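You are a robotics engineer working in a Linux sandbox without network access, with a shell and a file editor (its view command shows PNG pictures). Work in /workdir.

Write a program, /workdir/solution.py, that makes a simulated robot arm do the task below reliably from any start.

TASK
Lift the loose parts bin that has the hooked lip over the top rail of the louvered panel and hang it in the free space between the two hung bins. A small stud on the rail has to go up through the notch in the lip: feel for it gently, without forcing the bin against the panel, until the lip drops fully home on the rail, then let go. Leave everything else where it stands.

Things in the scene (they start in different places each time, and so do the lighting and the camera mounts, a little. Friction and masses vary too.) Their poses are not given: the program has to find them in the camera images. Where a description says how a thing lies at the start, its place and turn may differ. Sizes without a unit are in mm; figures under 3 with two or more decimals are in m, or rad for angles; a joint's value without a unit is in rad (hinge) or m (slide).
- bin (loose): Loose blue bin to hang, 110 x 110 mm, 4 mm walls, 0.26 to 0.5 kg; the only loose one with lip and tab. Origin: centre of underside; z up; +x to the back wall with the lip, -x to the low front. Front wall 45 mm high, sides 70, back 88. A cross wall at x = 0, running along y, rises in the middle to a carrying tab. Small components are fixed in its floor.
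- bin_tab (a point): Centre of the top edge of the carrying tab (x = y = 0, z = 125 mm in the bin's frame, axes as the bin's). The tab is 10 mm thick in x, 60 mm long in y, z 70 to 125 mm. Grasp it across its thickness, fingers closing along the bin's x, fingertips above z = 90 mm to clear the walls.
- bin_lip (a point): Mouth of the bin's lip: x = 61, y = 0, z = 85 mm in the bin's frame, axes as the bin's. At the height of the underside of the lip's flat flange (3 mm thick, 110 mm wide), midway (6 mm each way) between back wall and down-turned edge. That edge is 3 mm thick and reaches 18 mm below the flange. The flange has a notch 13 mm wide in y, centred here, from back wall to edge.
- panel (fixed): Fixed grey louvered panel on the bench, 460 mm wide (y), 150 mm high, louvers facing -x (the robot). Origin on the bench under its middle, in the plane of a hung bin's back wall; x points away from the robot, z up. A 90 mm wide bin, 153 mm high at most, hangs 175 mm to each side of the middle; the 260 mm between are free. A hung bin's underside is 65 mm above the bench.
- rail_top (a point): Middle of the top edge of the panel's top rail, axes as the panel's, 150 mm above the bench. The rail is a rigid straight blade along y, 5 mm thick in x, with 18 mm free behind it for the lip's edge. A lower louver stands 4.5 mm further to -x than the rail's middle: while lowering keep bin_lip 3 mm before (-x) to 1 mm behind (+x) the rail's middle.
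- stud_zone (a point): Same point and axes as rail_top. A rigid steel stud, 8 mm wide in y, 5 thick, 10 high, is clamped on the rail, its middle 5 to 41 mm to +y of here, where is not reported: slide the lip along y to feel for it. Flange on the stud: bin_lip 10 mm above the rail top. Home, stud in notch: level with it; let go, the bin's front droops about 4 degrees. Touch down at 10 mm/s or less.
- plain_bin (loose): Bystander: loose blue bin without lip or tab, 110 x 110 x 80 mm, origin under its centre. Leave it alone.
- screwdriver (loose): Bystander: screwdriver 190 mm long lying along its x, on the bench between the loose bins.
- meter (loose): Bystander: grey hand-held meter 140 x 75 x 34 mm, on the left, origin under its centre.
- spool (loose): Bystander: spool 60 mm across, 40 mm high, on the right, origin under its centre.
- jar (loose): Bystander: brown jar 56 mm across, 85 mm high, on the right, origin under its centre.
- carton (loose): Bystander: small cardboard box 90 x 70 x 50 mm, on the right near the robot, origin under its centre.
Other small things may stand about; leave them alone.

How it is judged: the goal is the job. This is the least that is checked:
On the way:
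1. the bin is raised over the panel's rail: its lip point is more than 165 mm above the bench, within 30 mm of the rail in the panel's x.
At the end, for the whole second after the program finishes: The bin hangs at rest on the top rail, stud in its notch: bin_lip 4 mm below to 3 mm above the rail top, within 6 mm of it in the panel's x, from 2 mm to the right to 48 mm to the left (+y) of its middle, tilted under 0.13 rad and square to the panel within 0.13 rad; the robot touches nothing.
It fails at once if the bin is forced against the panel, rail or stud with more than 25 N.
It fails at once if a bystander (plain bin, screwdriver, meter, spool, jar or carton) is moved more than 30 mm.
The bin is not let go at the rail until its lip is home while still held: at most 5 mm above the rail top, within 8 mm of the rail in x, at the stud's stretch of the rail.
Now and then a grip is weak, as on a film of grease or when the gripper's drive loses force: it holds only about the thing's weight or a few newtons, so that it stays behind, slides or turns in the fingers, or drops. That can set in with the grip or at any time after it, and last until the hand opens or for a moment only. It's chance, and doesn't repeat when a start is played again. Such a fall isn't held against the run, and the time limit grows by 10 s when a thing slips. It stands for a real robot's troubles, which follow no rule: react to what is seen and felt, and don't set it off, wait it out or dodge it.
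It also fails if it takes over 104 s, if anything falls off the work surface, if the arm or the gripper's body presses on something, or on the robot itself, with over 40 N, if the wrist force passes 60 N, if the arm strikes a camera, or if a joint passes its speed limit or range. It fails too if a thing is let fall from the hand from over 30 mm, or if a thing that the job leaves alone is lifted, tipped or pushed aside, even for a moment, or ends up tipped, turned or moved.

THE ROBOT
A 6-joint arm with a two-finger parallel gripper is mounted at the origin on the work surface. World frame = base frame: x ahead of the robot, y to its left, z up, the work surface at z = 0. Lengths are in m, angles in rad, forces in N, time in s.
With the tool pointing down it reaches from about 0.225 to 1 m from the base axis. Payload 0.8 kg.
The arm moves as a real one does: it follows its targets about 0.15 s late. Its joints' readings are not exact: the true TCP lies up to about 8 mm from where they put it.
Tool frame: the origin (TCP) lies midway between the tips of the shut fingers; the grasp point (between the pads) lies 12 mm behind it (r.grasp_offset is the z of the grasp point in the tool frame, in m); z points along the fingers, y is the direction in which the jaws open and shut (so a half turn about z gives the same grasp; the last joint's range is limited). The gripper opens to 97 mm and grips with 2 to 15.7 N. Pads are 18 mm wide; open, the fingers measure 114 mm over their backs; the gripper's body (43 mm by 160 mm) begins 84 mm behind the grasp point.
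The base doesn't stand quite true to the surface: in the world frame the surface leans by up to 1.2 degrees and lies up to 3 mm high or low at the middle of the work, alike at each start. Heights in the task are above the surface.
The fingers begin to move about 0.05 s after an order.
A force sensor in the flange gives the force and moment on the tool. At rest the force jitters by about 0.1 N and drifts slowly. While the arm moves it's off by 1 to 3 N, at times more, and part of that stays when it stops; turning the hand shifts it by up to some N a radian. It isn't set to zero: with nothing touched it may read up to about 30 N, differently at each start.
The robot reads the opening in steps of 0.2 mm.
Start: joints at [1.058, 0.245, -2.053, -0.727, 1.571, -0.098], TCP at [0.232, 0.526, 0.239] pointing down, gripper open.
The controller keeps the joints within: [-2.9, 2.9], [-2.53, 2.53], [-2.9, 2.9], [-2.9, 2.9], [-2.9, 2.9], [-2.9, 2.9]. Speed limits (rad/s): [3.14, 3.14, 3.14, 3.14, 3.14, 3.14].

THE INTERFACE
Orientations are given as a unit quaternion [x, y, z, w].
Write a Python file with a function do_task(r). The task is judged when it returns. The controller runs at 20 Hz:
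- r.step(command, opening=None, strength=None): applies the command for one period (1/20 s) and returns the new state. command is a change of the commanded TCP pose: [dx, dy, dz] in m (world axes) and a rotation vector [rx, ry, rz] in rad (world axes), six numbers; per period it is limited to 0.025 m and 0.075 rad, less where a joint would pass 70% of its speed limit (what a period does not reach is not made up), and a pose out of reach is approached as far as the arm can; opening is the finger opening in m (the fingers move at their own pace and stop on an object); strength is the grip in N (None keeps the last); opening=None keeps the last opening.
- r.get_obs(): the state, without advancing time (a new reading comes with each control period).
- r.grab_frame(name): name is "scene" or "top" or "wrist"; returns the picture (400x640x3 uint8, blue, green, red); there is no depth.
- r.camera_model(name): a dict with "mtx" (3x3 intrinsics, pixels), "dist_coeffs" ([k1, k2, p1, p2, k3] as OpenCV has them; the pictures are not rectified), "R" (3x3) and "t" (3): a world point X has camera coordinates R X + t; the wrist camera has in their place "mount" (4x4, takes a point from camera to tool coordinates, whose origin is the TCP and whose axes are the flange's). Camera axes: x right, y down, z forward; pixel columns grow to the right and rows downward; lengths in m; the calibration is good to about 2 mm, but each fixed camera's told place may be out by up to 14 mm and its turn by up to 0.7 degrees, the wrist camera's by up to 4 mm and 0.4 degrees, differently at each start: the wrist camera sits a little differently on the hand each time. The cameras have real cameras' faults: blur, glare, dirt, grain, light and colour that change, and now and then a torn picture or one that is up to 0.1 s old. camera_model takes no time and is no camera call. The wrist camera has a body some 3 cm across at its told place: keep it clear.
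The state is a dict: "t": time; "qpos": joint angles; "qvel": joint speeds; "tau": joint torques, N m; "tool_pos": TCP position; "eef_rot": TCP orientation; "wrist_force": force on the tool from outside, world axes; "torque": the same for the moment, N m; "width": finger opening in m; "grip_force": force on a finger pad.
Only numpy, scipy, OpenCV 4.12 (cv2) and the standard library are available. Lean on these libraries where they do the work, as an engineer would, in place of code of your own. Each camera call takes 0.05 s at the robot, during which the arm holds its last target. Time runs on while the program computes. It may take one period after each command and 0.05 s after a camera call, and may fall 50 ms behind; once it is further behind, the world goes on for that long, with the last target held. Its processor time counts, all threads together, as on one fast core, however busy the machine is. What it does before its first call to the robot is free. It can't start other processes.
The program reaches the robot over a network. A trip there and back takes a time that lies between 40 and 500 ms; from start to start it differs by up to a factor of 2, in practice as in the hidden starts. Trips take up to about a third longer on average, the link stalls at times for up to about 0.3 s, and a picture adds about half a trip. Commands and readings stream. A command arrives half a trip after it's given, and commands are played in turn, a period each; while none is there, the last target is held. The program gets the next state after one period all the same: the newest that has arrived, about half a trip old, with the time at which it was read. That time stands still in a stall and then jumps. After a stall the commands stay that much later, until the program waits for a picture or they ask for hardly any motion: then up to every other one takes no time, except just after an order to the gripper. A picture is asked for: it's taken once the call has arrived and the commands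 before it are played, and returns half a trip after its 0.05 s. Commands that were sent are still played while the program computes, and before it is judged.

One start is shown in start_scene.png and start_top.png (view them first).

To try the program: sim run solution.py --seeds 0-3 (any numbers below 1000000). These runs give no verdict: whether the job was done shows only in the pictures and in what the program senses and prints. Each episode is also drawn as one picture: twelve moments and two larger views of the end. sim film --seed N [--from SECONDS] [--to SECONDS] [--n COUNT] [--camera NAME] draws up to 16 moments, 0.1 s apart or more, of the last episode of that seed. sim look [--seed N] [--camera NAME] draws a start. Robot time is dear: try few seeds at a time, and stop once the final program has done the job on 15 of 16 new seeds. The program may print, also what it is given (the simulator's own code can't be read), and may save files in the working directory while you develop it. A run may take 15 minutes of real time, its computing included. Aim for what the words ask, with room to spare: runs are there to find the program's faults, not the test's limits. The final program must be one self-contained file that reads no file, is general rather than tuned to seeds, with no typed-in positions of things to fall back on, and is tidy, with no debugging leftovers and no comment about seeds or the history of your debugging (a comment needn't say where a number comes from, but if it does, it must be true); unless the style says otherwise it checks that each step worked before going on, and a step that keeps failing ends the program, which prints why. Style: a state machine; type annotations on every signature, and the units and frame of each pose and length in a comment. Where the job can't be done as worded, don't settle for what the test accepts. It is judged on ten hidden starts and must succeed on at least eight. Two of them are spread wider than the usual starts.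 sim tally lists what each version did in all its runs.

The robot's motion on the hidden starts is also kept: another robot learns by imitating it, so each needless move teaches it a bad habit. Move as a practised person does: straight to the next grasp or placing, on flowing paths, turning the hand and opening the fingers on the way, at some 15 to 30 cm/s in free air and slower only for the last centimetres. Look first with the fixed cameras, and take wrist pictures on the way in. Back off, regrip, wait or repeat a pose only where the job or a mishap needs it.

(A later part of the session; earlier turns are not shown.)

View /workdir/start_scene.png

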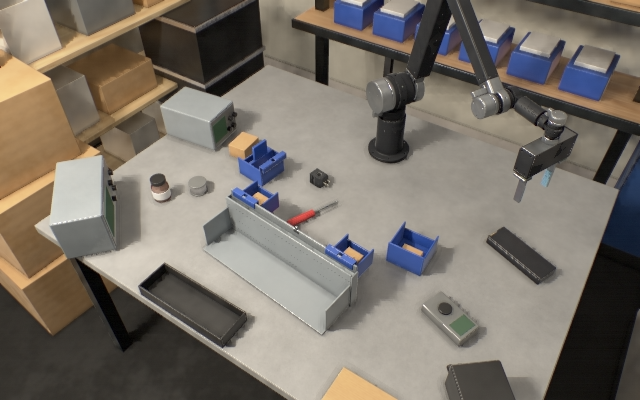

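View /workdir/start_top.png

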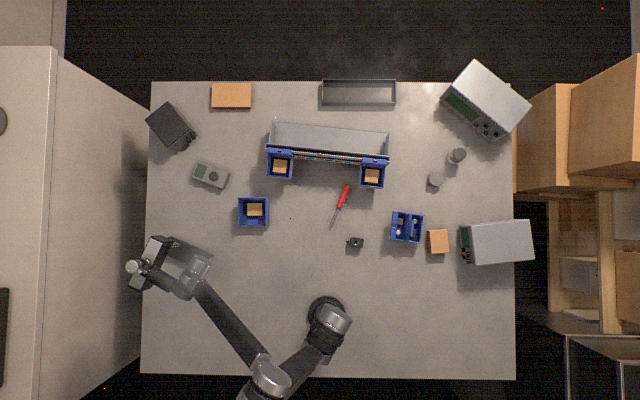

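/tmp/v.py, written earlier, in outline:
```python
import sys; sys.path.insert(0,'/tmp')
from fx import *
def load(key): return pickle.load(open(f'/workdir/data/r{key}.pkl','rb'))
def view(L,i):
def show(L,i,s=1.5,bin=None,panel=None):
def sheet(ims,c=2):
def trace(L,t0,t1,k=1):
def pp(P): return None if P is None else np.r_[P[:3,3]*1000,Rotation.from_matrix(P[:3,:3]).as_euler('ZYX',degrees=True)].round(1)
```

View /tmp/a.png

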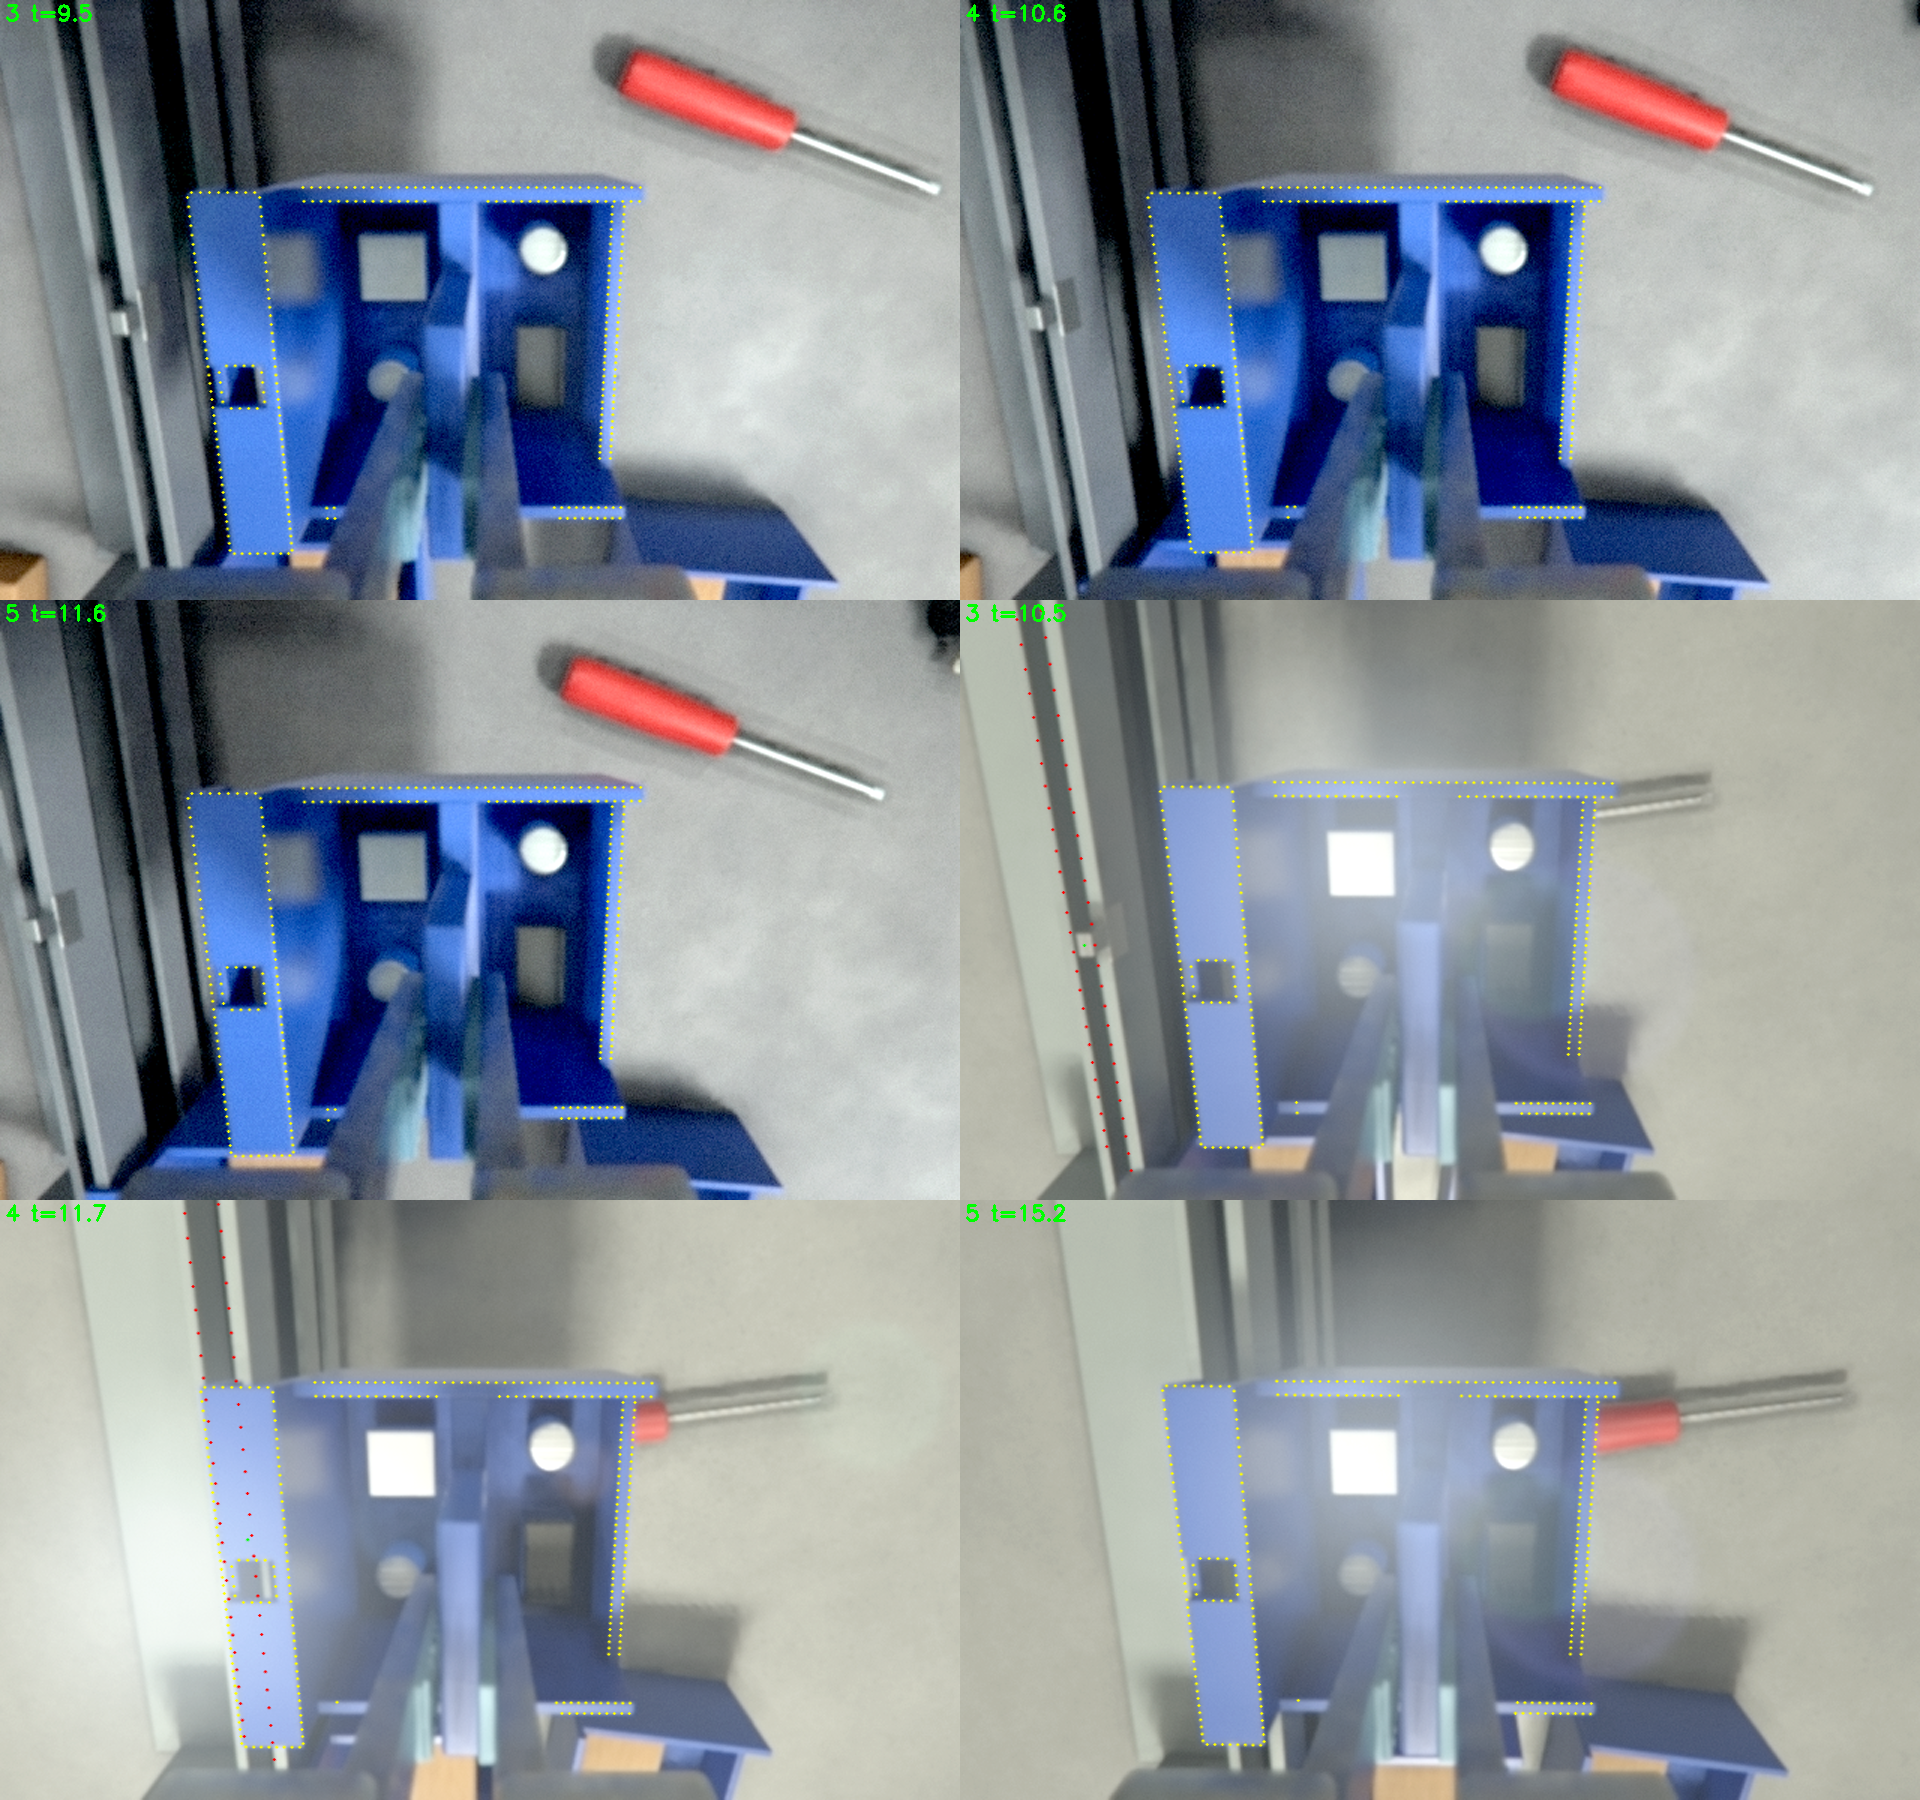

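```bash
cd /tmp; cat > t3.py <<'E'
from v import *
L=load(307473);v=view(L,3)
P=[e[2] for e in L['ev'] if e[0]=='find_slot'][0];B=[e[2][1] for e in L['ev'] if e[0]=='fit_bin' and e[1]==3][0]
print(sample(v.grey,lines_along_rail(v,P,np.arange(-14,22,1)*MM,RAIL_Z,np.arange(-60,100,30)*MM)).round().astype(int).tolist())
L2=load(89297)
sheet([show(L,3,panel=P),show(L2,9)])
trace(L2,28.2,29,1)
E
python3 t3.py
```

View /tmp/a.png

```text
[[11, 12, 13, 14, 15, 15, 16, 17, 17, 18, 19, 22, 31, 41, 44, 44, 40, 22, 4, 3, 4, 8, 12, 14, 21, 35, 44, 47, 46, 38, 35, 34, 35, 37, 38, 37], [13, 12, 13, 14, 15, 17, 20, 23, 26, 29, 30, 32, 43, 56, 61, 60, 58, 41, 13, 3, 6, 18, 25, 29, 34, 48, 60, 62, 60, 48, 38, 36, 36, 37, 39, 39], [12, 12, 12, 13, 14, 16, 19, 20, 24, 28, 32, 34, 43, 58, 64, 64, 62, 52, 23, 4, 1, 3, 2, 3, 5, 17, 36, 42, 43, 41, 38, 36, 36, 38, 40, 39], [22, 19, 16, 13, 13, 15, 15, 18, 20, 26, 30, 33, 39, 52, 59, 58, 58, 52, 33, 8, 1, 4, 13, 23, 30, 40, 56, 59, 58, 53, 42, 34, 35, 36, 37, 37], [44, 45, 45, 44, 45, 46, 45, 44, 46, 45, 46, 46, 48, 59, 67, 64, 61, 58, 41, 16, 4, 5, 10, 19, 29, 36, 51, 60, 61, 58, 46, 36, 34, 34, 34, 35], [41, 42, 43, 42, 43, 43, 42, 42, 42, 43, 42, 42, 44, 52, 62, 63, 61, 58, 48, 23, 7, 5, 9, 18, 25, 34, 47, 59, 61, 59, 51, 40, 36, 37, 36, 38]]
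28.23 LOWER [ 0.  -0.  -0.4] [-1.2 26.5  4.9] [ -2.7  -1.4 -12.7] [-0.01 -0.13  0.04] 9.8 15.7
28.28 LOWER [ 0.  -0.  -0.4] [-1.2 26.5  4.5] [ -3.3  -1.8 -13.1] [-0.02 -0.13  0.02] 9.8 15.7
28.34 LOWER [ 0.  -0.  -0.4] [-1.2 26.5  4.1] [ -3.   -1.4 -12.1] [-0.02 -0.16  0.02] 9.8 15.7
28.36 LOWER [-0.  -0.  -0.4] [-1.1 26.4  3.7] [ -3.2  -1.5 -11.7] [-0.08 -0.14  0.03] 9.8 15.7
28.44 LOWER [-0.  -0.  -0.4] [-1.  26.3  3.6] [ -3.   -1.3 -11. ] [-0.14 -0.16  0.  ] 9.8 15.7
28.49 LOWER [-0.  -0.  -0.4] [-0.5 26.3  3.5] [ -3.5  -1.1 -10.1] [-0.15 -0.16  0.01] 9.8 15.7
28.53 CHECK [0. 0. 0.] [-0.4 26.4  3.3] [-5.  -1.  -6.7] [-0.08  0.13 -0.02] 9.8 15.7
```

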